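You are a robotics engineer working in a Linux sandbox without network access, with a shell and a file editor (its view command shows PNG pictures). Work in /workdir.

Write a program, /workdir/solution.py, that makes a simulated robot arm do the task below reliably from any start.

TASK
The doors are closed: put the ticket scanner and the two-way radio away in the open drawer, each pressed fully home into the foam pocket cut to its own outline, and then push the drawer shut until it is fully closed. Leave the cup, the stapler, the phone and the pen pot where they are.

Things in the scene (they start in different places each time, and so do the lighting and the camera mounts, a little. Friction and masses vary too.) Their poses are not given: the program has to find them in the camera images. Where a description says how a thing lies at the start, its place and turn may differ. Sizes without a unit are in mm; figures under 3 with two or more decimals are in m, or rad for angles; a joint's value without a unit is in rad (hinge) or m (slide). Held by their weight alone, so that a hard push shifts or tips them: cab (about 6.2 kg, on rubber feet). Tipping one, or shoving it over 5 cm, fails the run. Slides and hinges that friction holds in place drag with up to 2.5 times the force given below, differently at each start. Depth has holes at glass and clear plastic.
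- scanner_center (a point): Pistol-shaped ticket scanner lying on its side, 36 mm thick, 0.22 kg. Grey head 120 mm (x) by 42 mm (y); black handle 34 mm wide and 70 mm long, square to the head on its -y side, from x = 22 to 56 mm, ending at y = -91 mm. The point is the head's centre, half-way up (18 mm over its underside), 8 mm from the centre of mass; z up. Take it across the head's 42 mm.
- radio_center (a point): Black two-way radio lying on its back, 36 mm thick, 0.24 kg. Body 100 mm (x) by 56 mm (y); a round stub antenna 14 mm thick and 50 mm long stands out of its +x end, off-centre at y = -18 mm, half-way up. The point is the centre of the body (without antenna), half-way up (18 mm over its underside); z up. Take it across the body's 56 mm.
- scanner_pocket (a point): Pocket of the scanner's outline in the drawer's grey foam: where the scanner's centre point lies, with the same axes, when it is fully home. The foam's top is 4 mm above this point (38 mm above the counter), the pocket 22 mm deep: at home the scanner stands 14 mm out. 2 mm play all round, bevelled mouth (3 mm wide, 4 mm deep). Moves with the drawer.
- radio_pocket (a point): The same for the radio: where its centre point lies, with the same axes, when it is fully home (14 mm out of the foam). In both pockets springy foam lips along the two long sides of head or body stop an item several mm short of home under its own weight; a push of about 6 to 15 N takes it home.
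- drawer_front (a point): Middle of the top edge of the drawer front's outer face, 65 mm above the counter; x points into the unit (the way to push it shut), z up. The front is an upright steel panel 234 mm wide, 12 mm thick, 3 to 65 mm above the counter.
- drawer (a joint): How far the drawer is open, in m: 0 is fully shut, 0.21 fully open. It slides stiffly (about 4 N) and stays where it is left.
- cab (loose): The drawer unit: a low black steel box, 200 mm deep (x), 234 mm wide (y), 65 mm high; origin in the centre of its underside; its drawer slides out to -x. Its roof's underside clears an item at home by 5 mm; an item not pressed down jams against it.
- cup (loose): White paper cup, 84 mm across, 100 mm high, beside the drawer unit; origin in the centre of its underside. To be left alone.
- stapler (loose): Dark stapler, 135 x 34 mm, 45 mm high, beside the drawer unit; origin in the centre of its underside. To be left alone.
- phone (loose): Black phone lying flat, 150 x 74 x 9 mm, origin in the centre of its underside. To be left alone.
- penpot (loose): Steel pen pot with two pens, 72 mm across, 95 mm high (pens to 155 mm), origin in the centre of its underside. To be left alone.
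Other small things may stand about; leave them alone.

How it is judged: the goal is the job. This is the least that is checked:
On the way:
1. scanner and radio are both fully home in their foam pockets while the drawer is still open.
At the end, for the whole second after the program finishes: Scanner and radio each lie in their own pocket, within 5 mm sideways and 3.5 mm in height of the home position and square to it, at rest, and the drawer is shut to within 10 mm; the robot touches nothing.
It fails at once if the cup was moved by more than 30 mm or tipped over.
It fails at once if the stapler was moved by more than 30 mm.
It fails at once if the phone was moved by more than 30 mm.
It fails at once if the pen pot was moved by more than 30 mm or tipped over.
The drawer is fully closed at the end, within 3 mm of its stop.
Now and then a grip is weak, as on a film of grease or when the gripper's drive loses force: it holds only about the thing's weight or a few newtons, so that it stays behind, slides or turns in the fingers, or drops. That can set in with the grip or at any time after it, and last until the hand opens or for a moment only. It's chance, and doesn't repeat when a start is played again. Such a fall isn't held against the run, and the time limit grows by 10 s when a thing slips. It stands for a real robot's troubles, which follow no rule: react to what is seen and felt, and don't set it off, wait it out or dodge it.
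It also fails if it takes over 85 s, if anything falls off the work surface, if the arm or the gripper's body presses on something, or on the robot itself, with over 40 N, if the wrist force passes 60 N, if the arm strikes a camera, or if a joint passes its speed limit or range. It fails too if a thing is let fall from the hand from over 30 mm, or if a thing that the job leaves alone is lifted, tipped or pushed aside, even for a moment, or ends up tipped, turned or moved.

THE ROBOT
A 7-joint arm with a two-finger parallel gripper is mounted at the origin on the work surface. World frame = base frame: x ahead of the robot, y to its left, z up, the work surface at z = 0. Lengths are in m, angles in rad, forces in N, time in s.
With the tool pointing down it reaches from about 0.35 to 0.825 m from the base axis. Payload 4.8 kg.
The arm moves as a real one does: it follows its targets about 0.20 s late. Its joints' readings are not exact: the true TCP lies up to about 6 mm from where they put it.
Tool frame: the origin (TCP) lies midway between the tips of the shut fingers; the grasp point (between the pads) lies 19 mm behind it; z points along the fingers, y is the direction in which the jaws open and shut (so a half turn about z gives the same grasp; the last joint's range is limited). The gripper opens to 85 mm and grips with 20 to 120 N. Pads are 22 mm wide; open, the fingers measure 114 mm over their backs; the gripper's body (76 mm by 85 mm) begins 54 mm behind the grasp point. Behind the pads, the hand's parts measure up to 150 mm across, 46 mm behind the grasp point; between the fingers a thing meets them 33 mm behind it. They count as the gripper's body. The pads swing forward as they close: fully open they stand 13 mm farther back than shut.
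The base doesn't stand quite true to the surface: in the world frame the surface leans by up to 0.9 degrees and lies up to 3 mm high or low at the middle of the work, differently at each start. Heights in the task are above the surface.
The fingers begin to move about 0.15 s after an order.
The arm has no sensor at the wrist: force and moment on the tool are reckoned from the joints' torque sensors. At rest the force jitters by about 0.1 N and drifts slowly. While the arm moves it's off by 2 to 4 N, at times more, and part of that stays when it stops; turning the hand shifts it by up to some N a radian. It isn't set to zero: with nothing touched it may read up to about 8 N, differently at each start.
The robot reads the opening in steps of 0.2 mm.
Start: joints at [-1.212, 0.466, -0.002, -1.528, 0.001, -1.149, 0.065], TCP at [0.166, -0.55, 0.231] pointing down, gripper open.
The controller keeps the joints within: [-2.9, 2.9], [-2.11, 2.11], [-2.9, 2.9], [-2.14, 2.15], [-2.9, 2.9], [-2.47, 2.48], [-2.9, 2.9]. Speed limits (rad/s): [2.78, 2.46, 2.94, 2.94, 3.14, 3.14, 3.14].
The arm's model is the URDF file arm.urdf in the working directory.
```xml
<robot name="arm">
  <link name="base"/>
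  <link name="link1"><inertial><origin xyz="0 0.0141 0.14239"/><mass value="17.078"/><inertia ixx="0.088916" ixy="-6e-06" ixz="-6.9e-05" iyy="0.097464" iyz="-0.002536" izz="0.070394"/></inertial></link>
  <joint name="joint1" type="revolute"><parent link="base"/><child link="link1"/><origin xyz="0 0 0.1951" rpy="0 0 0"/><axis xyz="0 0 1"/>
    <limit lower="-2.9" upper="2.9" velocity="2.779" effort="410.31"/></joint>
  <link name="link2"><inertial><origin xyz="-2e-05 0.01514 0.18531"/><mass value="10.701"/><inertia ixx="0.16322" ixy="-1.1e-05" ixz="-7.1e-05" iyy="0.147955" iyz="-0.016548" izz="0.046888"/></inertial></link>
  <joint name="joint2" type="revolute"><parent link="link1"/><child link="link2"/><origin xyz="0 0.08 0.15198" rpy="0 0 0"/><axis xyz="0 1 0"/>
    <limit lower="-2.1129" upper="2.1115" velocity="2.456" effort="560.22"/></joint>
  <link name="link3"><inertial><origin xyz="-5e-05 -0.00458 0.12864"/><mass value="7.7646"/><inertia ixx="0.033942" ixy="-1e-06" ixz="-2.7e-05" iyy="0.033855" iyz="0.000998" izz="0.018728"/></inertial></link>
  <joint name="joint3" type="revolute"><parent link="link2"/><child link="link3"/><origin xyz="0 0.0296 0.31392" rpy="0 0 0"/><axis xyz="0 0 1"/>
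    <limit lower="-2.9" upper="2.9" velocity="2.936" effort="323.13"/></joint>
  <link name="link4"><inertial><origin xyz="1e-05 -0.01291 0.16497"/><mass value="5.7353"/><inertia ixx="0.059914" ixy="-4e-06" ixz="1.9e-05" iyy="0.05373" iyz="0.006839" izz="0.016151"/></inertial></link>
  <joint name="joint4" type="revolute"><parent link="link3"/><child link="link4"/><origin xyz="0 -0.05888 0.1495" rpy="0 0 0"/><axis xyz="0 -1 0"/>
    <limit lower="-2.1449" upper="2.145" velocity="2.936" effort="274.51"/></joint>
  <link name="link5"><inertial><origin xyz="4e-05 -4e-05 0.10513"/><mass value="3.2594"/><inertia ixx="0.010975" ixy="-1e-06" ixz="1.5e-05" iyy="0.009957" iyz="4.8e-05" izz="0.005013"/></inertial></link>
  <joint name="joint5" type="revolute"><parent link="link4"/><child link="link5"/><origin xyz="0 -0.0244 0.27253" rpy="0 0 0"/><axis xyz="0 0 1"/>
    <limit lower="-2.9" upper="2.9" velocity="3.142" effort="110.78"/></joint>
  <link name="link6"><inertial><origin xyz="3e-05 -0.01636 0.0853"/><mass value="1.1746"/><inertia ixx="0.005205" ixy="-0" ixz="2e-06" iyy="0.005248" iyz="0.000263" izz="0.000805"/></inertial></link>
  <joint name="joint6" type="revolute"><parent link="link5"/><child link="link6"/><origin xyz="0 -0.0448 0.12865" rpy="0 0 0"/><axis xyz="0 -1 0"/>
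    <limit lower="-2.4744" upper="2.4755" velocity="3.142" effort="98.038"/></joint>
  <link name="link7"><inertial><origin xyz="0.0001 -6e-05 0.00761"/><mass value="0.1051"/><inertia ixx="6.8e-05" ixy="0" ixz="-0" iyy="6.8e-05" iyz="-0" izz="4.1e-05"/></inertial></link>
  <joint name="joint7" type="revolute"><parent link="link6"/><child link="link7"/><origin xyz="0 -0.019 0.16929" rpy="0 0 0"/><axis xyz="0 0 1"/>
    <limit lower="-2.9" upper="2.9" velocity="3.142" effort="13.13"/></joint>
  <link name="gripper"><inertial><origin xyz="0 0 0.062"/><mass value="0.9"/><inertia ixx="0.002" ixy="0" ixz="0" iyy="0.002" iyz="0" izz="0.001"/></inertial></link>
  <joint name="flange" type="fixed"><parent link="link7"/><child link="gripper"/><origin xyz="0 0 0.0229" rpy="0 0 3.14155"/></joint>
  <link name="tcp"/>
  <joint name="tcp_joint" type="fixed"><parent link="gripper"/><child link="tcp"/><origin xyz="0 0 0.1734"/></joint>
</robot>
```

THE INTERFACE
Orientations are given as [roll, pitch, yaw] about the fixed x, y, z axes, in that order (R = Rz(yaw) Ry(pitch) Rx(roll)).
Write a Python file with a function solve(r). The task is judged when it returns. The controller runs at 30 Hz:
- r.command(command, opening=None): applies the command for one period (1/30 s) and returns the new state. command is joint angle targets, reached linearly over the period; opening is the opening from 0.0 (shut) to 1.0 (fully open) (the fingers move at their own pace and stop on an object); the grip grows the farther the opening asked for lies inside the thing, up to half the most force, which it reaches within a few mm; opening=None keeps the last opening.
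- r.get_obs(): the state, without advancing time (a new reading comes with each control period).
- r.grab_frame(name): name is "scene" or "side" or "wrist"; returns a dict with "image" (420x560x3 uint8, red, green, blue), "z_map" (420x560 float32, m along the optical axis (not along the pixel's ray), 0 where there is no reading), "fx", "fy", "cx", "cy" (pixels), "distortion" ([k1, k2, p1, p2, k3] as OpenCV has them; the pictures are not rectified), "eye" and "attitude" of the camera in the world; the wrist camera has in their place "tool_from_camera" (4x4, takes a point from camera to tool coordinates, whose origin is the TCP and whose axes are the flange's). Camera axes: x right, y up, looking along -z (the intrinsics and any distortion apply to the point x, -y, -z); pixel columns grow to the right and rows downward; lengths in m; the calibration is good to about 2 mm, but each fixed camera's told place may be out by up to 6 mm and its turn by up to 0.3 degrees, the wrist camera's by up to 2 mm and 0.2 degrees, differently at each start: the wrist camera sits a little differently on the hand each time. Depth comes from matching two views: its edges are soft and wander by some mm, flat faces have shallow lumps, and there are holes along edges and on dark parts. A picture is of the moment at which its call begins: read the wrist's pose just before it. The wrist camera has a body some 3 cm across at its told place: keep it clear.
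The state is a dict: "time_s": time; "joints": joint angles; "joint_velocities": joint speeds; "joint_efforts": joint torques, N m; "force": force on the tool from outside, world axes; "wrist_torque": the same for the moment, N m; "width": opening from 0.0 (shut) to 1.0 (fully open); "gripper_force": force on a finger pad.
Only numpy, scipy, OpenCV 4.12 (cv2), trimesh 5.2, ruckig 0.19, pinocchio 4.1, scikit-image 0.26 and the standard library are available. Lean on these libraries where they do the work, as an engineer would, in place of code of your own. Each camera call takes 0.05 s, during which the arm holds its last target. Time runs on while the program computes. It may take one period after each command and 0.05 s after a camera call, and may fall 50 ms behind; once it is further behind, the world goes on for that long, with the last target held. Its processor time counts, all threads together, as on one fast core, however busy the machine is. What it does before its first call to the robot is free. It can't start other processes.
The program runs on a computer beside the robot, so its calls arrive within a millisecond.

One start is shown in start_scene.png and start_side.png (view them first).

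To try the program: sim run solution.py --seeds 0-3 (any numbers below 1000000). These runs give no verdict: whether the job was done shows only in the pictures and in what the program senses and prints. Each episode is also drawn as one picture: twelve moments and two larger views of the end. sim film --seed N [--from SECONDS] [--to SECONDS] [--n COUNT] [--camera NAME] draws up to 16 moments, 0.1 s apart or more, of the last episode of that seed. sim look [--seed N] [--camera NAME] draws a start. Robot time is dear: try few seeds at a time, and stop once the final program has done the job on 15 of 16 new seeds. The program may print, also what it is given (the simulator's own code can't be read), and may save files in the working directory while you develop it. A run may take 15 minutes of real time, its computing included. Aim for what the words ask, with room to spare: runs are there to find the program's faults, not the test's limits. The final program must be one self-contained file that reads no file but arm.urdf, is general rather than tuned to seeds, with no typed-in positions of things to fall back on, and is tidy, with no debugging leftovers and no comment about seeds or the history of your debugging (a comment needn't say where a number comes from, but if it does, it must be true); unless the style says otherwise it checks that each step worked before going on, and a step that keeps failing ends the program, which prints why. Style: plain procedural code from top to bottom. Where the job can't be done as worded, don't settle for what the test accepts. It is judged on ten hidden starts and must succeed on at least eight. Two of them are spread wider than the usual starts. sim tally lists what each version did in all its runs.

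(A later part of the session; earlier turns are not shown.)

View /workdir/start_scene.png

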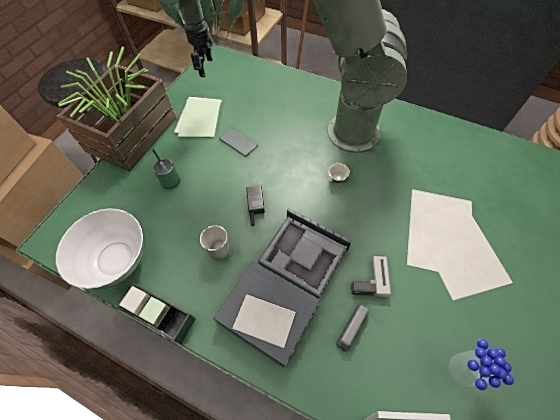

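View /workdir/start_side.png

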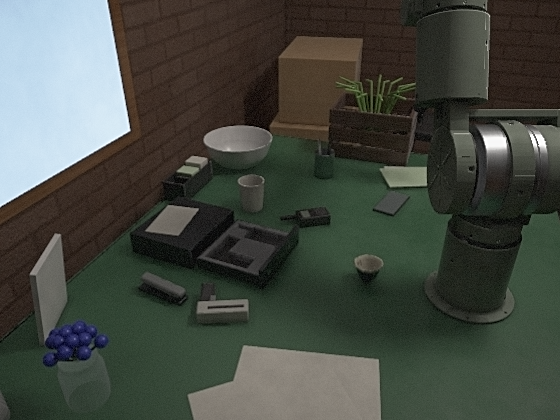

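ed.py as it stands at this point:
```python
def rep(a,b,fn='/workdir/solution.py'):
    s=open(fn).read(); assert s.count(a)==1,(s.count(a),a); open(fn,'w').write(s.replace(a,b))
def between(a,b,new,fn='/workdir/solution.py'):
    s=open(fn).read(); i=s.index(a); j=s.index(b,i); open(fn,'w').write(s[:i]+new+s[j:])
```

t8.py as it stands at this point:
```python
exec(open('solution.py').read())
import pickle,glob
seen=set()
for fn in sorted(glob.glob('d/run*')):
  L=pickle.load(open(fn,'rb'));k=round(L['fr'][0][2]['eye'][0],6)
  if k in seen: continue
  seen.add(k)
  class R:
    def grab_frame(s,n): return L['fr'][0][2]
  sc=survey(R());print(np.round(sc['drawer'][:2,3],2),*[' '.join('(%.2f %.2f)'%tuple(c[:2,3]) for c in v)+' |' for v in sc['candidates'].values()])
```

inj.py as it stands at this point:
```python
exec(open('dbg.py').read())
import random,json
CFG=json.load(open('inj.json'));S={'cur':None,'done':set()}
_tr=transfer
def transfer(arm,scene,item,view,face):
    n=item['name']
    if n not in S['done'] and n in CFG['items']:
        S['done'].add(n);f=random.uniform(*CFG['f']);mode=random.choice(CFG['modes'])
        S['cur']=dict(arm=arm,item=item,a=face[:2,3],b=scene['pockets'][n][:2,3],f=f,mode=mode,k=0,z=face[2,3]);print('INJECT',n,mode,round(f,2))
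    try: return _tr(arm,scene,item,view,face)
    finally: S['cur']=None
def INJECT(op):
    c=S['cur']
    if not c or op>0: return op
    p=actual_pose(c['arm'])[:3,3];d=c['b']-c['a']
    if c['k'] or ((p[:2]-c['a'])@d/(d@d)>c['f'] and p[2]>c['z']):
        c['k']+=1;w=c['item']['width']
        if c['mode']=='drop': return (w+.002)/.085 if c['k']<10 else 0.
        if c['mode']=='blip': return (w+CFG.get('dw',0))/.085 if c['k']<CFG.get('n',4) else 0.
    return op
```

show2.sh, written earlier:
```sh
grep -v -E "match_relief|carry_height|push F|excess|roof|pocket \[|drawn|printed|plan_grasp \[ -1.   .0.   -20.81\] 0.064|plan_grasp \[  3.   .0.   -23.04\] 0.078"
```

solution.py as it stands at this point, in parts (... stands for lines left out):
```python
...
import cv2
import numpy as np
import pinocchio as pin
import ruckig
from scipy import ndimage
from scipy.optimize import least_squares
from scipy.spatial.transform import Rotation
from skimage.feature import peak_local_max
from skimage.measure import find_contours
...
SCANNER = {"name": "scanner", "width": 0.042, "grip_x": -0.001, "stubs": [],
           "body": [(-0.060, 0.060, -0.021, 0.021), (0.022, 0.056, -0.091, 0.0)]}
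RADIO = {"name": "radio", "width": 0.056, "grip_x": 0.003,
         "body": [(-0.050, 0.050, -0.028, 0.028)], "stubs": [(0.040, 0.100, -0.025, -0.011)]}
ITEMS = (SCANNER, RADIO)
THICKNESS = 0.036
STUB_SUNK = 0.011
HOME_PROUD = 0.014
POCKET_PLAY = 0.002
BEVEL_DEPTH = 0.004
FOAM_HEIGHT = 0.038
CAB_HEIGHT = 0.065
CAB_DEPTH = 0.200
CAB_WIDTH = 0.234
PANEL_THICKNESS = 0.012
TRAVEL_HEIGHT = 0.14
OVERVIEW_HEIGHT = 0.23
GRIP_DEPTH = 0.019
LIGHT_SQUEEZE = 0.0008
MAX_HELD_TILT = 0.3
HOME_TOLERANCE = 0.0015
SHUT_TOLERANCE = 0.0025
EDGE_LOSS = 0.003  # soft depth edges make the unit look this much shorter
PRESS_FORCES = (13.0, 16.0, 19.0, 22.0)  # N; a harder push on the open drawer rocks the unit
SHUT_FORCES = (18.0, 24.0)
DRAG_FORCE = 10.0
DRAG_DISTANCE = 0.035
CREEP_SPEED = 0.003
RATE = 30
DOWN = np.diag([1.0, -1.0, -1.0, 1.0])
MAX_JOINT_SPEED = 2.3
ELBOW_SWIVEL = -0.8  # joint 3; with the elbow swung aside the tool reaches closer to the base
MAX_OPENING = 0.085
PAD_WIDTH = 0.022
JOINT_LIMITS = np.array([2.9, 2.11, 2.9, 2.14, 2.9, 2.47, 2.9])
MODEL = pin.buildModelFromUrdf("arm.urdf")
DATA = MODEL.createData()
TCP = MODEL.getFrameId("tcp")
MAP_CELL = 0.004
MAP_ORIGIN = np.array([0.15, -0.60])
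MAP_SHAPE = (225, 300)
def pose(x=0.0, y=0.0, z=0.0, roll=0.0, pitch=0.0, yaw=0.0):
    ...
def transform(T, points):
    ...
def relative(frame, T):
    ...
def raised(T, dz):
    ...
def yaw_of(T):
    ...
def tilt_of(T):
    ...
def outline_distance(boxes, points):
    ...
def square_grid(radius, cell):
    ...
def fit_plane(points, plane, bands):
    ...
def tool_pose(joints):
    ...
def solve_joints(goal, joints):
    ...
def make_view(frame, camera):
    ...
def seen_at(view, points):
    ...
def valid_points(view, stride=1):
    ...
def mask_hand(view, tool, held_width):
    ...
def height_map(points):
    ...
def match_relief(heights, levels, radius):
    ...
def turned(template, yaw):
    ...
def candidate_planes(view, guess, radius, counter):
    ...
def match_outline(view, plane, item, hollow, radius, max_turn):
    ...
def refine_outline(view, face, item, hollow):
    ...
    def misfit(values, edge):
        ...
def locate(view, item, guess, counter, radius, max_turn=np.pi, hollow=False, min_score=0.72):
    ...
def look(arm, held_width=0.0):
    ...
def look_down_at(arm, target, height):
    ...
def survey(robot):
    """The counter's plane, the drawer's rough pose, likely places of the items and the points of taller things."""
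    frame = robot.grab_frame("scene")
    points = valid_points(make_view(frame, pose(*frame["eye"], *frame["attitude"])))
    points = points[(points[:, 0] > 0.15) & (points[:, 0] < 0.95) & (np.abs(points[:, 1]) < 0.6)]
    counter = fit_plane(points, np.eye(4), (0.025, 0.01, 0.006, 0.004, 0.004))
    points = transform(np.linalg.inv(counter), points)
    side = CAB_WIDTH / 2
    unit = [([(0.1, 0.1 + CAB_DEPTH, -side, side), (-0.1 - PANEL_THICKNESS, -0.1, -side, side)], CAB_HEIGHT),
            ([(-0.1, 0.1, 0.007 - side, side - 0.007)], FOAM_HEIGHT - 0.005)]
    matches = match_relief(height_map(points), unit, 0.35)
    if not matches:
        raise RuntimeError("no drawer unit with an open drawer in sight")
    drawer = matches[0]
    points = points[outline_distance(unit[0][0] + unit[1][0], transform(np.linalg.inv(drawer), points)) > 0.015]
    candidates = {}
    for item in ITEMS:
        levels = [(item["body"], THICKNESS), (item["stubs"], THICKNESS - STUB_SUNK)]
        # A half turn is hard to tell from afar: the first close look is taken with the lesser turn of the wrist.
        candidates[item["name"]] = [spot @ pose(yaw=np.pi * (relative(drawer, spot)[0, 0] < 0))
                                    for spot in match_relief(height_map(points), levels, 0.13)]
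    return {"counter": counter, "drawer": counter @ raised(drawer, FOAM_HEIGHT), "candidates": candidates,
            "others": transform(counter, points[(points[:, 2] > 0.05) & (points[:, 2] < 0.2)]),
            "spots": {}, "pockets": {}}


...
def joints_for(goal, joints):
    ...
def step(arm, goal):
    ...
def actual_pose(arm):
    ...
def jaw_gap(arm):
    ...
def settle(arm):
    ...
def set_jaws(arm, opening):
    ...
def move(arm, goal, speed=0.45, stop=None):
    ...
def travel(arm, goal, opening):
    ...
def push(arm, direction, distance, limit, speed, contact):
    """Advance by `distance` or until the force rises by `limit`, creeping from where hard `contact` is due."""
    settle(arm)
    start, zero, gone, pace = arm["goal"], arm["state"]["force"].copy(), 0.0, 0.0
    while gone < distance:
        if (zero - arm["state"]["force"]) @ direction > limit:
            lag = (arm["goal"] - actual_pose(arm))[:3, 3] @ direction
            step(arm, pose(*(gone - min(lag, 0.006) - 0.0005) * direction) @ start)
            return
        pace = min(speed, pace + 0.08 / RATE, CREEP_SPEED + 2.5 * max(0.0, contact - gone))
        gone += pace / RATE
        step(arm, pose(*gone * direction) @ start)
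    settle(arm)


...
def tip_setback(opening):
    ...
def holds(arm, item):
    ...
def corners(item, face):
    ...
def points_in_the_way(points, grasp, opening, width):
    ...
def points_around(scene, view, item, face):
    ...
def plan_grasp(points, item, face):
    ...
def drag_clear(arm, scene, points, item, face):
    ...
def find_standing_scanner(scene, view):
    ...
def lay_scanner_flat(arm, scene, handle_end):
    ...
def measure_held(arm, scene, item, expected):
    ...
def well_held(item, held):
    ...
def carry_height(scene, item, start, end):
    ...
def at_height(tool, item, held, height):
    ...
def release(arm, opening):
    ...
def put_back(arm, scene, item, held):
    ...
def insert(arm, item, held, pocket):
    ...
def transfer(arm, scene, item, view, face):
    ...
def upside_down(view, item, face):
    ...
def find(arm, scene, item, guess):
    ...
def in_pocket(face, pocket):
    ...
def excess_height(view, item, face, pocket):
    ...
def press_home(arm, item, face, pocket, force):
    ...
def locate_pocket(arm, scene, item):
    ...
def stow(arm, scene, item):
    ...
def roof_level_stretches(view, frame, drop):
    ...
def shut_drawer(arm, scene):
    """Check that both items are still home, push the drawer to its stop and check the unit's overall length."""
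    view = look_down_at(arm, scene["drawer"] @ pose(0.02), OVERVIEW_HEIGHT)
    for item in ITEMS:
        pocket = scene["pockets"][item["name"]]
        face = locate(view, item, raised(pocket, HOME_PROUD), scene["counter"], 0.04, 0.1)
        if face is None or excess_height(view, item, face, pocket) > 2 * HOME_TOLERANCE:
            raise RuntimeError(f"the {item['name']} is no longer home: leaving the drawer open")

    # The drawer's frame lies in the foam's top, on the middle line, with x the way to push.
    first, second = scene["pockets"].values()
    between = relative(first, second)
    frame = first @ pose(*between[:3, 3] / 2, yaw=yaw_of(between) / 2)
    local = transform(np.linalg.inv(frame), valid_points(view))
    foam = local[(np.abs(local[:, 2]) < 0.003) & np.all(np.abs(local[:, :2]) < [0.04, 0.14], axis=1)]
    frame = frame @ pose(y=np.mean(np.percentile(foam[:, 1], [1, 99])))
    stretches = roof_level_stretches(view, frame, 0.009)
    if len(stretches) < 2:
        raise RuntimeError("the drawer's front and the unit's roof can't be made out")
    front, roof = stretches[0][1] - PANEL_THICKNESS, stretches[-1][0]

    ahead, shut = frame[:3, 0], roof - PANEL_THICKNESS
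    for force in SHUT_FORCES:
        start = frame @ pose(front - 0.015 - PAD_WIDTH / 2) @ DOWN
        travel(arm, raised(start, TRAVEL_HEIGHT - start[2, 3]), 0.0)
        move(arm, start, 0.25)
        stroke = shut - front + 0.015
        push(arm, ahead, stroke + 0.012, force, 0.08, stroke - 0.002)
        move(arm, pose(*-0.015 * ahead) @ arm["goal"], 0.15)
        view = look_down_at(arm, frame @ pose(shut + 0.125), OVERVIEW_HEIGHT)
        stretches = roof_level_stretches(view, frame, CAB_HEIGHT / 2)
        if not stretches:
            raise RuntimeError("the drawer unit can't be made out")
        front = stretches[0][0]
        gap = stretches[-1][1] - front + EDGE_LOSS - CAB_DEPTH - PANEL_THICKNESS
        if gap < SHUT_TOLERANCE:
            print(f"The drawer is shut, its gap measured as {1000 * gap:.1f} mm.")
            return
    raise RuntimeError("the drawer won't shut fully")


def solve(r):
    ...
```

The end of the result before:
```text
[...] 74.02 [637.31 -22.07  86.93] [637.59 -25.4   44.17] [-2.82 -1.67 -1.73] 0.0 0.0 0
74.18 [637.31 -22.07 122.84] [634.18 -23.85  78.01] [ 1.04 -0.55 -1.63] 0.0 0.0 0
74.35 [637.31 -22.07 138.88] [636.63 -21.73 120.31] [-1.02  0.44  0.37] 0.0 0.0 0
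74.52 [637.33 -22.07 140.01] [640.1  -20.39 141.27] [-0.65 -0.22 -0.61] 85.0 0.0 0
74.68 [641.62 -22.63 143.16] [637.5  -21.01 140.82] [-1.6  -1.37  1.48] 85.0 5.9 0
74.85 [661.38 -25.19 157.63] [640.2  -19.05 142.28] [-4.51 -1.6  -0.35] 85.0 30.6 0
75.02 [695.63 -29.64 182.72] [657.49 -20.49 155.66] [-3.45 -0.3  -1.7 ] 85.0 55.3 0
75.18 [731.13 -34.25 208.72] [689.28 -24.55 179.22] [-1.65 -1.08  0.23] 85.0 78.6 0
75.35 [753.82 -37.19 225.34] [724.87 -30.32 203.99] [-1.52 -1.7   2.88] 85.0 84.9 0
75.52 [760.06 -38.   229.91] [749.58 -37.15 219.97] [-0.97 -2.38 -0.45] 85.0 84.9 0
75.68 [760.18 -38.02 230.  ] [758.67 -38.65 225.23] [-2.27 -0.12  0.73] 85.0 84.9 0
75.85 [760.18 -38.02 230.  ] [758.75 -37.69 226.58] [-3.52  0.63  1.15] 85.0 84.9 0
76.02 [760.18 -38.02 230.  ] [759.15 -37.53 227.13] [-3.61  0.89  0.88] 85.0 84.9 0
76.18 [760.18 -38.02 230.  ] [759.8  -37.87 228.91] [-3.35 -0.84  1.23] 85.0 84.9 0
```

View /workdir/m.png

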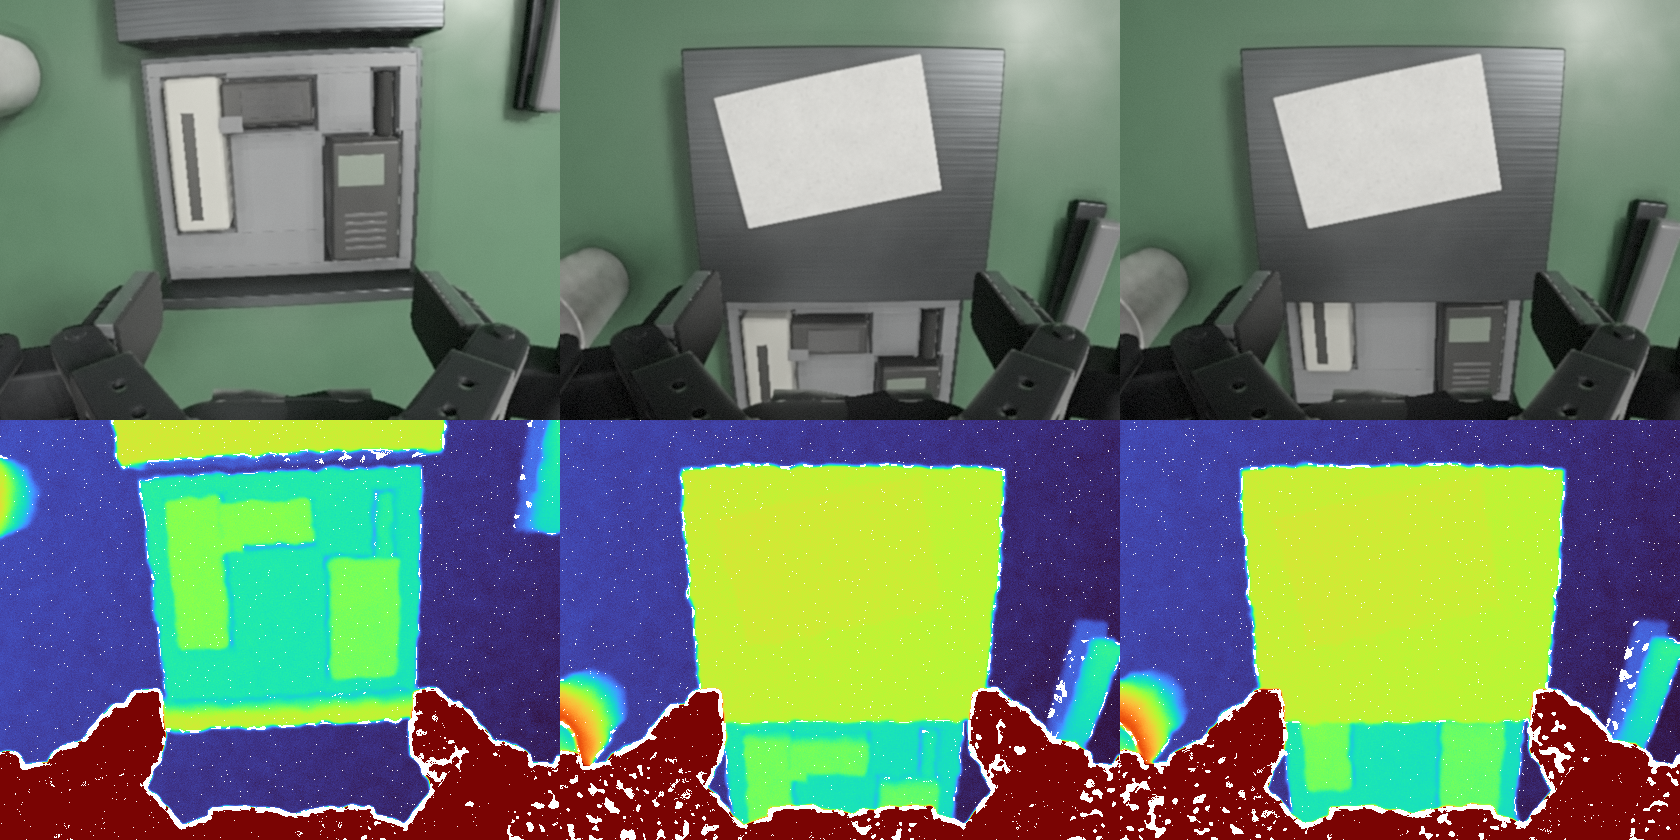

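```bash
cd /workdir; python - <<'E'
from ed import *
rep('''        pace = min(speed, pace + 0.08 / RATE, CREEP_SPEED + 2.5 * max(0.0, contact - gone))
''','''        # The first 20 mm are slow, lest the bump of a first touch be taken for a stop.
        pace = min(speed, pace + 0.08 / RATE, CREEP_SPEED + 2.5 * max(0.0, contact - gone),
                   0.02 if gone < 0.02 else np.inf)
''')
between('''        stroke = shut - front + 0.015''','''        move(arm, pose(*-0.015''','''        front -= 0.015
        for _ in range(3):
            push(arm, ahead, shut - front + 0.012, force, 0.08, shut - front - 0.002)
            front = relative(frame, actual_pose(arm))[0, 3] + PAD_WIDTH / 2
            if shut - front < 0.006:
                break
''')
rep('''        front = stretches[0][0]
        gap = stretches[-1][1] - front + EDGE_LOSS''','''        gap = stretches[-1][1] - stretches[0][0] + EDGE_LOSS''')
rep("        if gap < SHUT_TOLERANCE:","        if gap < SHUT_TOLERANCE and shut - front < 0.01:")
rep('''                                    for spot in match_relief(height_map(points), levels, 0.13)]''','''                                    for spot in match_relief(within_reach, levels, 0.13)]''')
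rep('''    candidates = {}
''','''    within_reach = height_map(points[np.abs(np.hypot(*points.T[:2]) - 0.55) < 0.28])
    candidates = {}
''')
E
python t8.py | cut -c1-130; cat > inj4.py <<'E'
exec(open('dbg.py').read())
_p=push;N=[0]
def push(arm,d,dist,lim,sp,c):
    if sp>.05:
        N[0]+=1
        if N[0]==1: lim=3
    return _p(arm,d,dist,lim,sp,c)
E
sim run inj4.py --seeds 15 | tail -12;sim run dbg.py --seeds 15 | grep -E "peaks|seed|push|drawer"
```

```text
[0.53 0.1 ] (0.45 -0.15) (0.39 0.36) (0.60 0.36) | (0.40 0.35) (0.45 -0.15) (0.61 0.36) |
[0.57 0.04] (0.45 -0.19) (0.51 0.31) (0.70 0.28) | (0.51 0.30) (0.47 -0.23) (0.71 0.27) |
[ 0.56 -0.06] (0.49 0.22) (0.43 -0.28) (0.70 0.17) | (0.43 -0.28) (0.50 0.22) (0.71 0.17) |
[ 0.54 -0.04] (0.44 0.21) (0.43 -0.29) (0.65 -0.29) | (0.43 -0.30) (0.66 -0.29) (0.44 0.21) |
[0.55 0.12] (0.47 0.37) (0.46 -0.12) (0.67 0.36) | (0.46 -0.12) (0.47 0.36) (0.68 0.36) |
[ 0.52 -0.15] (0.44 -0.41) (0.63 -0.37) (0.42 0.11) | (0.42 0.11) (0.64 -0.38) (0.44 -0.41) |
[ 0.57 -0.04] (0.45 -0.29) (0.49 0.24) (0.67 -0.28) | (0.49 0.23) (0.68 -0.29) (0.46 -0.29) |
[ 0.57 -0.05] (0.45 0.19) (0.49 -0.31) (0.69 -0.28) | (0.50 -0.32) (0.70 -0.29) (0.46 0.15) |
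[0.55 0.09] (0.43 -0.16) (0.49 0.33) (0.63 -0.15) | (0.49 0.34) (0.64 -0.16) (0.47 -0.18) |
[ 0.55 -0.05] (0.49 0.22) (0.46 -0.30) (0.63 -0.30) | (0.46 -0.30) (0.65 -0.31) (0.50 0.22) |
[ 0.54 -0.1 ] (0.46 0.18) (0.43 -0.33) (0.67 0.14) | (0.45 -0.33) (0.47 0.17) (0.68 0.14) |
[ 0.55 -0.07] (0.51 0.19) (0.43 -0.31) (0.62 -0.32) | (0.43 -0.30) (0.63 -0.32) (0.50 0.18) |
[0.55 0.03] (0.49 -0.23) (0.44 0.27) (0.63 0.28) | (0.44 0.28) (0.53 -0.25) (0.64 0.28) |
[0.55 0.03] (0.46 -0.23) (0.47 0.30) (0.62 -0.22) | (0.47 0.30) (0.63 -0.23) (0.50 -0.24) |
[ 0.55 -0.01] (0.47 0.26) (0.44 -0.24) (0.62 -0.26) | (0.45 -0.24) (0.48 0.26) (0.63 -0.26) |
[ 0.55 -0.11] (0.46 -0.36) (0.44 0.17) (0.64 -0.35) | (0.44 0.17) (0.65 -0.36) (0.45 -0.36) |
[0.54 0.08] (0.39 -0.16) (0.49 0.35) (0.61 -0.17) | (0.48 0.35) (0.62 -0.17) (0.40 -0.16) |
[ 0.54 -0.01] (0.41 -0.26) (0.45 0.26) (0.25 -0.58) | (0.45 0.25) (0.45 -0.27) (0.67 0.22) |
[0.56 0.07] (0.45 -0.15) (0.51 0.35) (0.63 -0.16) | (0.51 0.35) (0.63 -0.17) (0.46 -0.16) |
[0.54 0.09] (0.45 -0.16) (0.42 0.33) (0.64 -0.16) | (0.42 0.33) (0.65 -0.16) (0.49 -0.17) |
[0.55 0.13] (0.51 0.40) (0.43 -0.12) (0.63 -0.12) | (0.43 -0.11) (0.64 -0.12) (0.50 0.39) |
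[0.58 0.12] (0.46 -0.12) (0.53 0.38) (0.66 -0.13) | (0.54 0.37) (0.49 -0.14) (0.67 -0.14) |
[0.53 0.07] (0.44 0.34) (0.44 -0.18) | (0.45 -0.18) (0.45 0.34) (0.65 0.31) |
[ 0.5  -0.13] (0.41 -0.37) (0.41 0.14) (0.59 0.13) | (0.42 0.14) (0.59 0.12) (0.42 -0.38) |
     46.6 locate scanner  [584.88  54.44  50.37   0.5   -0.43  -7.41] [0.45, 0.97]
     46.6 excess_height 0.55 off [ 3.53  0.55 13.81 -0.08  0.04 -0.07]
     46.6 locate radio  [526.7  -69.82  48.56   0.59  -0.61  -7.23] [0.17, 0.98]
     46.6 excess_height 0.53 off [ 1.69  0.51 13.63  0.04 -0.11  0.48]
     46.6 roof_level_stretches [-98.5 -86.  110.5 132. ]
     50.0 push F [ 2.1  1.6  3.9  2.8  3.4 12.2] at [440.49   5.07  34.79]
     56.3 push F [14.2 15.6 16.7 18.3 19.6 20.8] at [638.08 -20.94  38.38]
     59.6 roof_level_stretches [ 99.5 308. ]
    The drawer is shut, its gap measured as -0.5 mm.
    d/run_219329203.pkl
seed 15 drawn, picture: /workdir/pics/film_47_15.png
1 run
seed 15: ran (59.2 s, 3.98 s of it while the program computed)
  peaks (forces smoothed over 0.04 s; joint_speed as a share of its limit): {'wrist_N': 19.28, 'joint_speed': 0.49}
     15.6 push F [-1.2  2.5  3.6  5.   5.6  5.8] at [581.15  53.29  38.18]
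     20.9 push F [ 3.2  3.3  3.4  4.  10.3 15.5] at [559.13  58.74  50.09]
     36.2 push F [2.2 2.1 2.9 1.9 0.6 1.2] at [528.21 -72.1   33.79]
     42.3 push F [ 2.9  2.9  2.7  5.4 10.1 14.2] at [526.02 -70.61  48.59]
     54.5 push F [13.9 15.6 17.  18.6 20.1 21.6] at [637.94 -21.02  34.75]
    The drawer is shut, its gap measured as -1.0 mm.
seed 15 drawn, picture: /workdir/pics/film_48_15.png
```

```bash
cd /workdir; python - <<'E'
from ed import *
between('''    if len(stretches) < 2:''','''    ahead, shut =''','''    panel, roof = [end for _, end in stretches if end < 0], [start for start, _ in stretches if start > 0]
    if not panel or not roof:
        raise RuntimeError("the drawer's front and the unit's roof can't be made out")

''')
rep("    ahead, shut = frame[:3, 0], roof - PANEL_THICKNESS\n","    ahead, front, shut = frame[:3, 0], panel[-1] - PANEL_THICKNESS, roof[-1] - PANEL_THICKNESS\n")
E
echo '{"items":["scanner"],"f":[0.72,0.735],"modes":["drop"]}' > inj.json
sim run inj.py --seeds 9 | sh show2.sh | grep -v "locate"; python -m pyflakes solution.py 2>/dev/null; awk 'length>120' solution.py
```

```text
seed 9: ran (60.71 s, 4.31 s of it while the program computed)
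  peaks (forces smoothed over 0.04 s; joint_speed as a share of its limit): {'wrist_N': 25.24, 'joint_speed': 0.49}
    INJECT scanner drop 0.73
      6.4 plan_grasp [ -1.    -0.   -20.81] 0.064
     10.7 measure_held [ -0.14   1.36 -19.84  -0.01  -0.11  -0.05] w 40.5 F 62
     13.2 measure_held None w 0.0 F 0
    The scanner slipped out of the hand.
     14.4 in_pocket True [ -0.3    6.17  19.1  -10.56   1.3   -0.17]
     18.7 in_pocket True [-0.17  4.84 17.02 -7.47  0.12  0.13]
     24.0 in_pocket True [ 0.49  1.04 14.68 -0.11 -0.02 -0.24]
    The scanner is home, its top 14.7 mm above the foam.
     27.5 plan_grasp [  3.     0.   -23.04] 0.078
     32.2 measure_held [ -2.72   1.52 -21.61  -0.32   0.17  -0.21] w 54.3 F 65
     34.6 measure_held [ -2.83   1.54 -21.59  -0.33   0.13  -0.24] w 54.3 F 65
     39.6 in_pocket True [ 0.2  -0.76 20.87 -0.09  0.16  0.35]
     46.2 in_pocket True [ 0.25 -0.75 13.78 -0.02  0.07  0.51]
    The radio is home, its top 13.8 mm above the foam.
    The drawer is shut, its gap measured as -0.5 mm.
    d/run_219551253.pkl
1 run
```

```bash
cd /workdir; md5sum solution.py; sim run solution.py --seeds 200-207 | grep -v -E "printed|drawn"
```

```text
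a20cef3c7705f5e0a4cbc2d08fc0f5f2  solution.py
seed 200: ran (61.33 s, 4.17 s of it while the program computed)
  peaks (forces smoothed over 0.04 s; joint_speed as a share of its limit): {'wrist_N': 19.3, 'joint_speed': 0.53}
    The scanner is home, its top 13.8 mm above the foam.
    The radio is home, its top 14.5 mm above the foam.
    The drawer is shut, its gap measured as -2.5 mm.
seed 201: ran (59.57 s, 4.22 s of it while the program computed)
  peaks (forces smoothed over 0.04 s; joint_speed as a share of its limit): {'wrist_N': 21.58, 'joint_speed': 0.47}
    The scanner is home, its top 14.5 mm above the foam.
    The radio is home, its top 14.0 mm above the foam.
    The drawer is shut, its gap measured as -1.0 mm.
seed 202: ran (60.05 s, 4.07 s of it while the program computed)
  peaks (forces smoothed over 0.04 s; joint_speed as a share of its limit): {'wrist_N': 20.17, 'joint_speed': 0.49}
    The scanner is home, its top 14.4 mm above the foam.
    The radio is home, its top 14.0 mm above the foam.
    The drawer is shut, its gap measured as 0.0 mm.
seed 203: ran (57.33 s, 4.15 s of it while the program computed)
  peaks (forces smoothed over 0.04 s; joint_speed as a share of its limit): {'wrist_N': 31.12, 'joint_speed': 0.49}
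    The scanner is home, its top 14.4 mm above the foam.
    The radio is home, its top 14.4 mm above the foam.
    The drawer is shut, its gap measured as 2.0 mm.
seed 204: ran (59.93 s, 4.04 s of it while the program computed)
  peaks (forces smoothed over 0.04 s; joint_speed as a share of its limit): {'wrist_N': 29.08, 'joint_speed': 0.5}
    The scanner is home, its top 14.2 mm above the foam.
    The radio is home, its top 14.2 mm above the foam.
    The drawer is shut, its gap measured as -0.5 mm.
seed 205: ran (61.06 s, 4.11 s of it while the program computed)
  peaks (forces smoothed over 0.04 s; joint_speed as a share of its limit): {'wrist_N': 21.54, 'joint_speed': 0.49}
    The scanner is home, its top 14.1 mm above the foam.
    The radio is home, its top 14.0 mm above the foam.
    The drawer is shut, its gap measured as 0.0 mm.
seed 206: ran (58.76 s, 4.24 s of it while the program computed)
  peaks (forces smoothed over 0.04 s; joint_speed as a share of its limit): {'wrist_N': 20.64, 'joint_speed': 0.52}
    The scanner is home, its top 14.0 mm above the foam.
    The radio is home, its top 14.4 mm above the foam.
    The drawer is shut, its gap measured as -2.5 mm.
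seed 207: ran (59.71 s, 4.12 s of it while the program computed)
  peaks (forces smoothed over 0.04 s; joint_speed as a share of its limit): {'wrist_N': 19.52, 'joint_speed': 0.5}
    The scanner is home, its top 14.1 mm above the foam.
    The radio is home, its top 14.2 mm above the foam.
    The drawer is shut, its gap measured as -1.0 mm.
8 run
```

```bash
cd /workdir; sim run solution.py --seeds 208-215 | grep -v -E "printed|drawn"; python - <<'E'
import cv2,glob,numpy as np
ims=[]
for s in range(200,216):
    im=cv2.imread(glob.glob(f'pics/film_*_{s}.png')[-1]);a=im[675:1125,:600];a=cv2.resize(a,(440,330));cv2.putText(a,str(s),(380,20),0,.7,(0,255,255),2);ims.append(a)
cv2.imwrite('m.png',np.vstack([np.hstack(ims[i:i+4]) for i in range(0,16,4)]))
z=[cv2.resize(cv2.imread(glob.glob(f'pics/film_*_{s}.png')[-1])[675+290:675+360,230:370],None,fx=4,fy=4,interpolation=cv2.INTER_CUBIC) for s in (203,202,200)]
cv2.imwrite('m0.png',np.hstack(z))
E
```

View /workdir/m.png

View /workdir/m0.png

```text
seed 208: ran (60.18 s, 4.16 s of it while the program computed)
  peaks (forces smoothed over 0.04 s; joint_speed as a share of its limit): {'wrist_N': 19.92, 'joint_speed': 0.53}
    The scanner is home, its top 14.3 mm above the foam.
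    The radio is home, its top 14.4 mm above the foam.
    The drawer is shut, its gap measured as -0.5 mm.
seed 209: ran (61.18 s, 4.16 s of it while the program computed)
  peaks (forces smoothed over 0.04 s; joint_speed as a share of its limit): {'wrist_N': 20.98, 'joint_speed': 0.52}
    The scanner is home, its top 13.7 mm above the foam.
    The radio is home, its top 14.3 mm above the foam.
    The drawer is shut, its gap measured as -1.5 mm.
seed 210: ran (59.39 s, 4.14 s of it while the program computed)
  peaks (forces smoothed over 0.04 s; joint_speed as a share of its limit): {'wrist_N': 29.28, 'joint_speed': 0.48}
    The scanner is home, its top 14.1 mm above the foam.
    The radio is home, its top 13.9 mm above the foam.
    The drawer is shut, its gap measured as 0.0 mm.
seed 211: ran (59.58 s, 4.17 s of it while the program computed)
  peaks (forces smoothed over 0.04 s; joint_speed as a share of its limit): {'wrist_N': 18.45, 'joint_speed': 0.47}
    The scanner is home, its top 14.3 mm above the foam.
    The radio is home, its top 13.8 mm above the foam.
    The drawer is shut, its gap measured as -2.0 mm.
seed 212: ran (59.3 s, 4.05 s of it while the program computed)
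  peaks (forces smoothed over 0.04 s; joint_speed as a share of its limit): {'wrist_N': 18.78, 'joint_speed': 0.47}
    The scanner is home, its top 14.4 mm above the foam.
    The radio is home, its top 13.7 mm above the foam.
    The drawer is shut, its gap measured as 0.0 mm.
seed 213: ran (61.12 s, 4.13 s of it while the program computed)
  peaks (forces smoothed over 0.04 s; joint_speed as a share of its limit): {'wrist_N': 17.55, 'joint_speed': 0.53}
    The scanner is home, its top 13.9 mm above the foam.
    The radio is home, its top 14.4 mm above the foam.
    The drawer is shut, its gap measured as -2.0 mm.
seed 214: ran (57.54 s, 3.92 s of it while the program computed)
  peaks (forces smoothed over 0.04 s; joint_speed as a share of its limit): {'wrist_N': 24.82, 'joint_speed': 0.47}
    The scanner is home, its top 14.6 mm above the foam.
    The radio is home, its top 13.7 mm above the foam.
    The drawer is shut, its gap measured as 1.0 mm.
seed 215: ran (58.22 s, 4.13 s of it while the program computed)
  peaks (forces smoothed over 0.04 s; joint_speed as a share of its limit): {'wrist_N': 24.31, 'joint_speed': 0.47}
    The scanner is home, its top 14.4 mm above the foam.
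    The radio is home, its top 14.1 mm above the foam.
    The drawer is shut, its gap measured as 0.5 mm.
8 run
```

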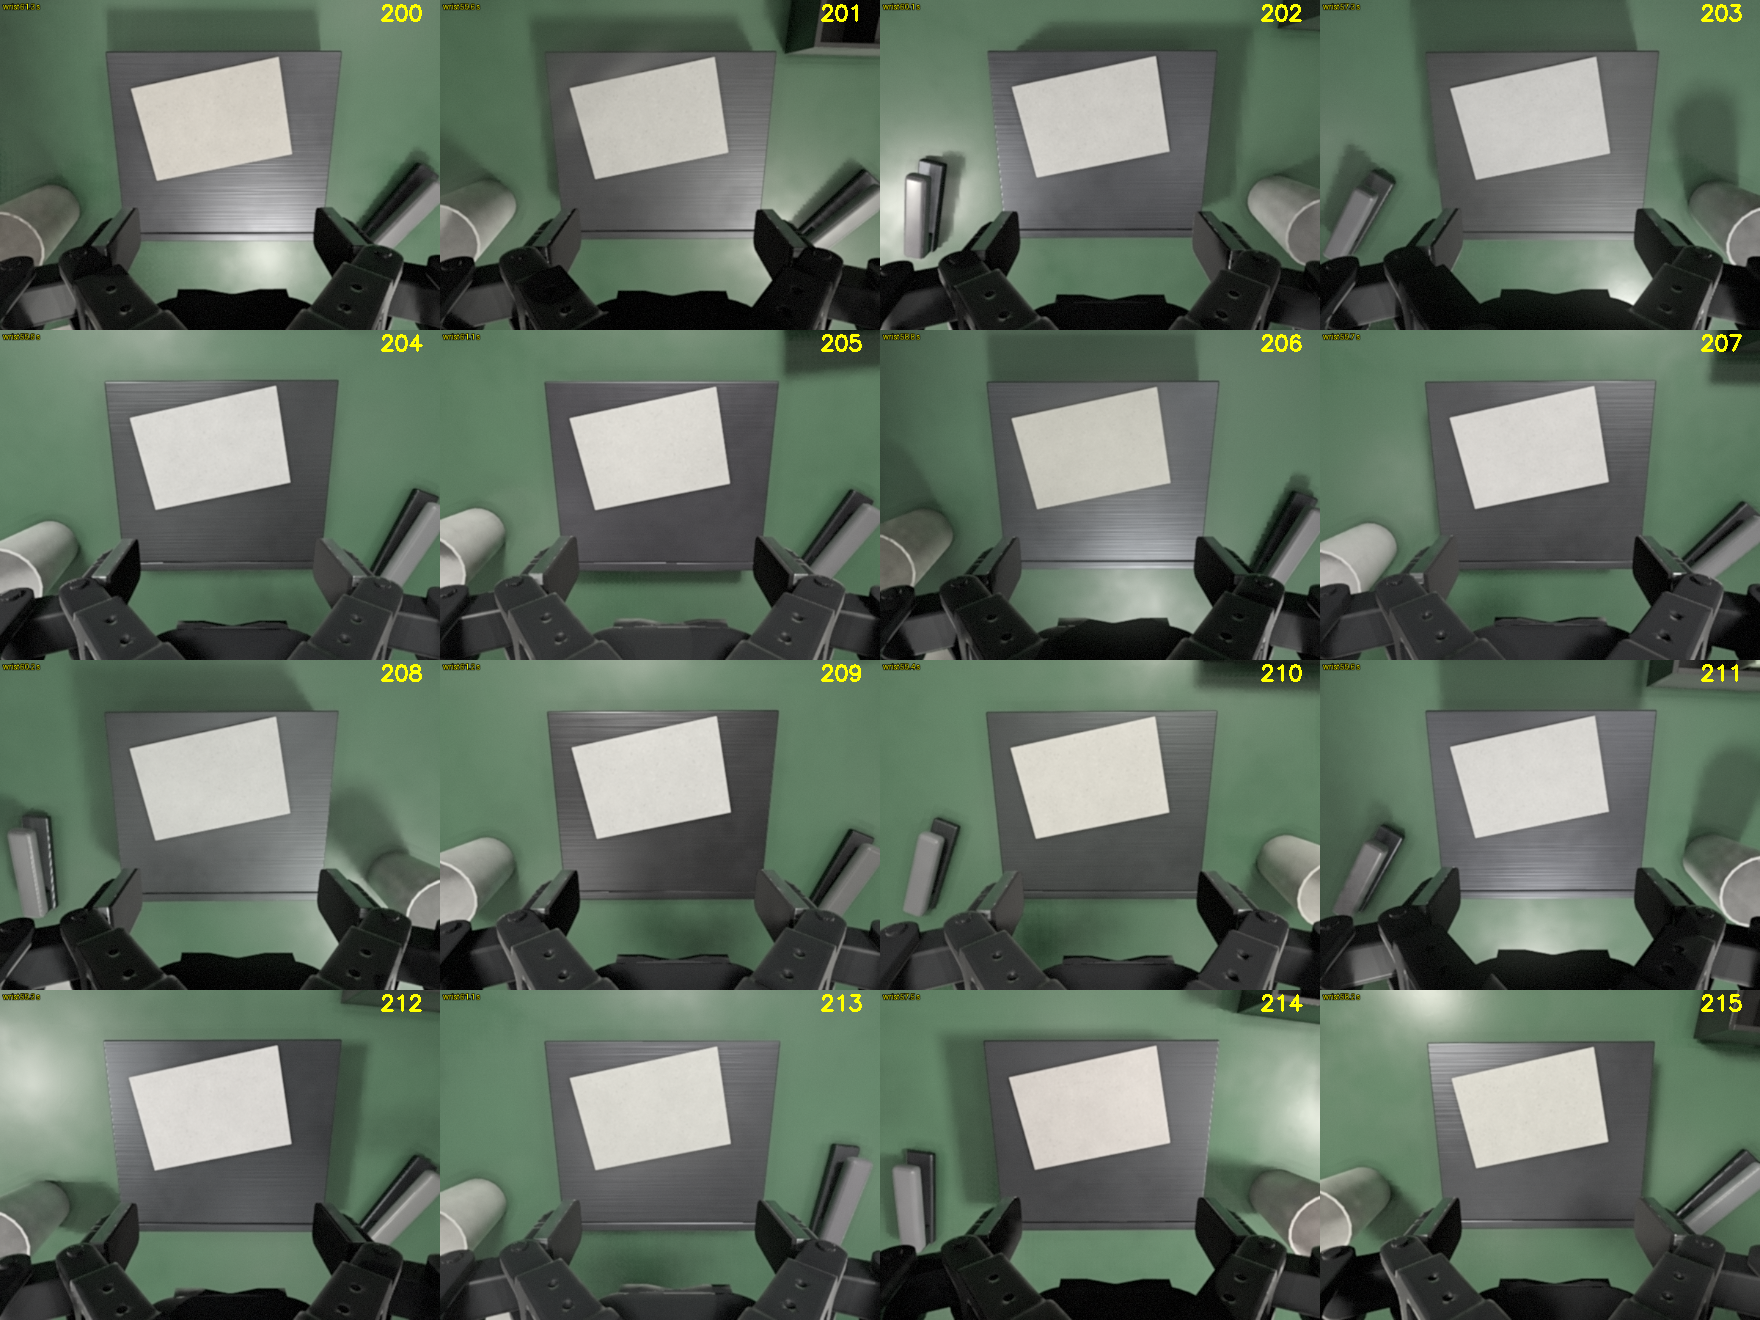

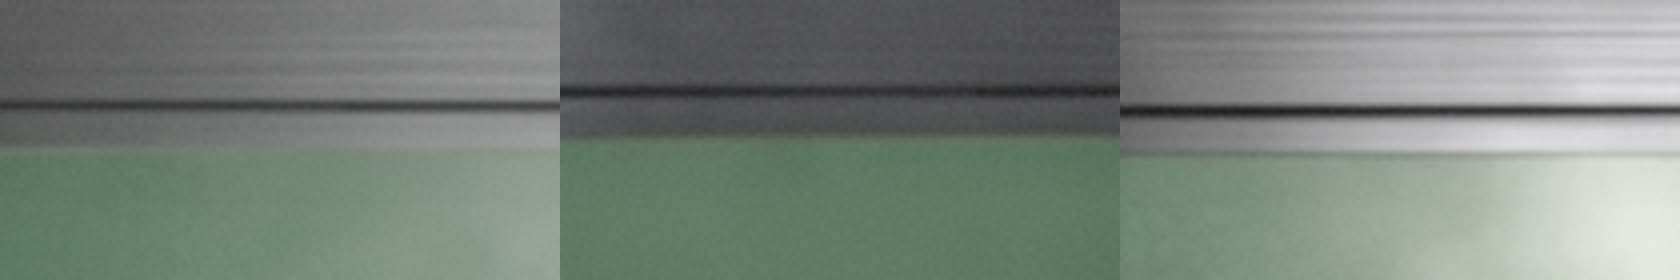

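```bash
cd /workdir; md5sum solution.py; sim tally | tail -40; sed -n 1,62p solution.py; grep -n -i -E "seed|debug|DBG|open\(" solution.py; mkdir -p dev; mv t?.py tr.py fr.py ex?.py inj* dbg.py ed.py lib.py part_a.py show*.sh m*.png d dev/; rm -rf __pycache__; ls
```

```text
a20cef3c7705f5e0a4cbc2d08fc0f5f2  solution.py
version 1, ex0.py: 1 runs, on seeds 1; peak wrist force 0 N, highest fall 0 mm, largest shift of a thing to be left alone 0 mm
version 2, ex1.py: 3 runs, on seeds 1-3; peak wrist force 1 N, highest fall 0 mm, largest shift of a thing to be left alone 0 mm
version 3, dbg.py: 1 runs, on seeds 1; peak wrist force 42 N, highest fall 0 mm, largest shift of a thing to be left alone 0 mm
version 4, dbg.py: 6 runs, on seeds 1-5; peak wrist force 46 N, highest fall 0 mm, largest shift of a thing to be left alone 0 mm
version 5, inj.py: 17 runs, on seeds 6-18; peak wrist force 61 N, highest fall 53 mm, largest shift of a thing to be left alone 8 mm
version 6, inj2.py: 3 runs, on seeds 19-21; peak wrist force 36 N, highest fall 0 mm, largest shift of a thing to be left alone 0 mm
version 7, inj2.py: 6 runs, on seeds 22-24; peak wrist force 26 N, highest fall 18 mm, largest shift of a thing to be left alone 0 mm
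version 8, solution.py: 8 runs, on seeds 100-107; peak wrist force 25 N, highest fall 0 mm, largest shift of a thing to be left alone 0 mm
version 9, inj3.py: 2 runs, on seeds 6,15; peak wrist force 42 N, highest fall 0 mm, largest shift of a thing to be left alone 0 mm
version 10, inj4.py: 1 runs, on seeds 15; peak wrist force 20 N, highest fall 0 mm, largest shift of a thing to be left alone 0 mm
version 11, dbg.py: 1 runs, on seeds 15; peak wrist force 19 N, highest fall 0 mm, largest shift of a thing to be left alone 0 mm
version 12, solution.py as it stands: 16 runs, on seeds 200-215; peak wrist force 31 N, highest fall 0 mm, largest shift of a thing to be left alone 0 mm
"""Stow the ticket scanner and the radio in their foam pockets, then shut the drawer.

The scene camera gives rough places. The wrist camera then measures each pocket, each item on the
counter and each item in the hand, so that the errors of the arm and of the camera mount cancel.
Poses are 4x4 matrices in the world frame. An item's pose is that of its top face, a pocket's that
of its mouth in the foam's top. Lengths are in m.
"""
import cv2
import numpy as np
import pinocchio as pin
import ruckig
from scipy import ndimage
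from scipy.optimize import least_squares
from scipy.spatial.transform import Rotation
from skimage.feature import peak_local_max
from skimage.measure import find_contours

# Outlines are boxes (x0, x1, y0, y1) about the item's centre point. A stub lies below the top face.
SCANNER = {"name": "scanner", "width": 0.042, "grip_x": -0.001, "stubs": [],
           "body": [(-0.060, 0.060, -0.021, 0.021), (0.022, 0.056, -0.091, 0.0)]}
RADIO = {"name": "radio", "width": 0.056, "grip_x": 0.003,
         "body": [(-0.050, 0.050, -0.028, 0.028)], "stubs": [(0.040, 0.100, -0.025, -0.011)]}
ITEMS = (SCANNER, RADIO)
THICKNESS = 0.036
STUB_SUNK = 0.011
HOME_PROUD = 0.014
POCKET_PLAY = 0.002
BEVEL_DEPTH = 0.004
FOAM_HEIGHT = 0.038
CAB_HEIGHT = 0.065
CAB_DEPTH = 0.200
CAB_WIDTH = 0.234
PANEL_THICKNESS = 0.012

TRAVEL_HEIGHT = 0.14
OVERVIEW_HEIGHT = 0.23
GRIP_DEPTH = 0.019
LIGHT_SQUEEZE = 0.0008
MAX_HELD_TILT = 0.3
HOME_TOLERANCE = 0.0015
SHUT_TOLERANCE = 0.0025
EDGE_LOSS = 0.003  # soft depth edges make the unit look this much shorter
PRESS_FORCES = (13.0, 16.0, 19.0, 22.0)  # N; a harder push on the open drawer rocks the unit
SHUT_FORCES = (18.0, 24.0)
DRAG_FORCE = 10.0
DRAG_DISTANCE = 0.035
CREEP_SPEED = 0.003

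RATE = 30
DOWN = np.diag([1.0, -1.0, -1.0, 1.0])
MAX_JOINT_SPEED = 2.3
ELBOW_SWIVEL = -0.8  # joint 3; with the elbow swung aside the tool reaches closer to the base
MAX_OPENING = 0.085
PAD_WIDTH = 0.022
JOINT_LIMITS = np.array([2.9, 2.11, 2.9, 2.14, 2.9, 2.47, 2.9])
MODEL = pin.buildModelFromUrdf("arm.urdf")
DATA = MODEL.createData()
TCP = MODEL.getFrameId("tcp")
MAP_CELL = 0.004
MAP_ORIGIN = np.array([0.15, -0.60])
MAP_SHAPE = (225, 300)

arm.urdf
dev
pics
solution.py
start_scene.png
start_side.png
mv: cannot stat 'tr.py': No such file or directory
```

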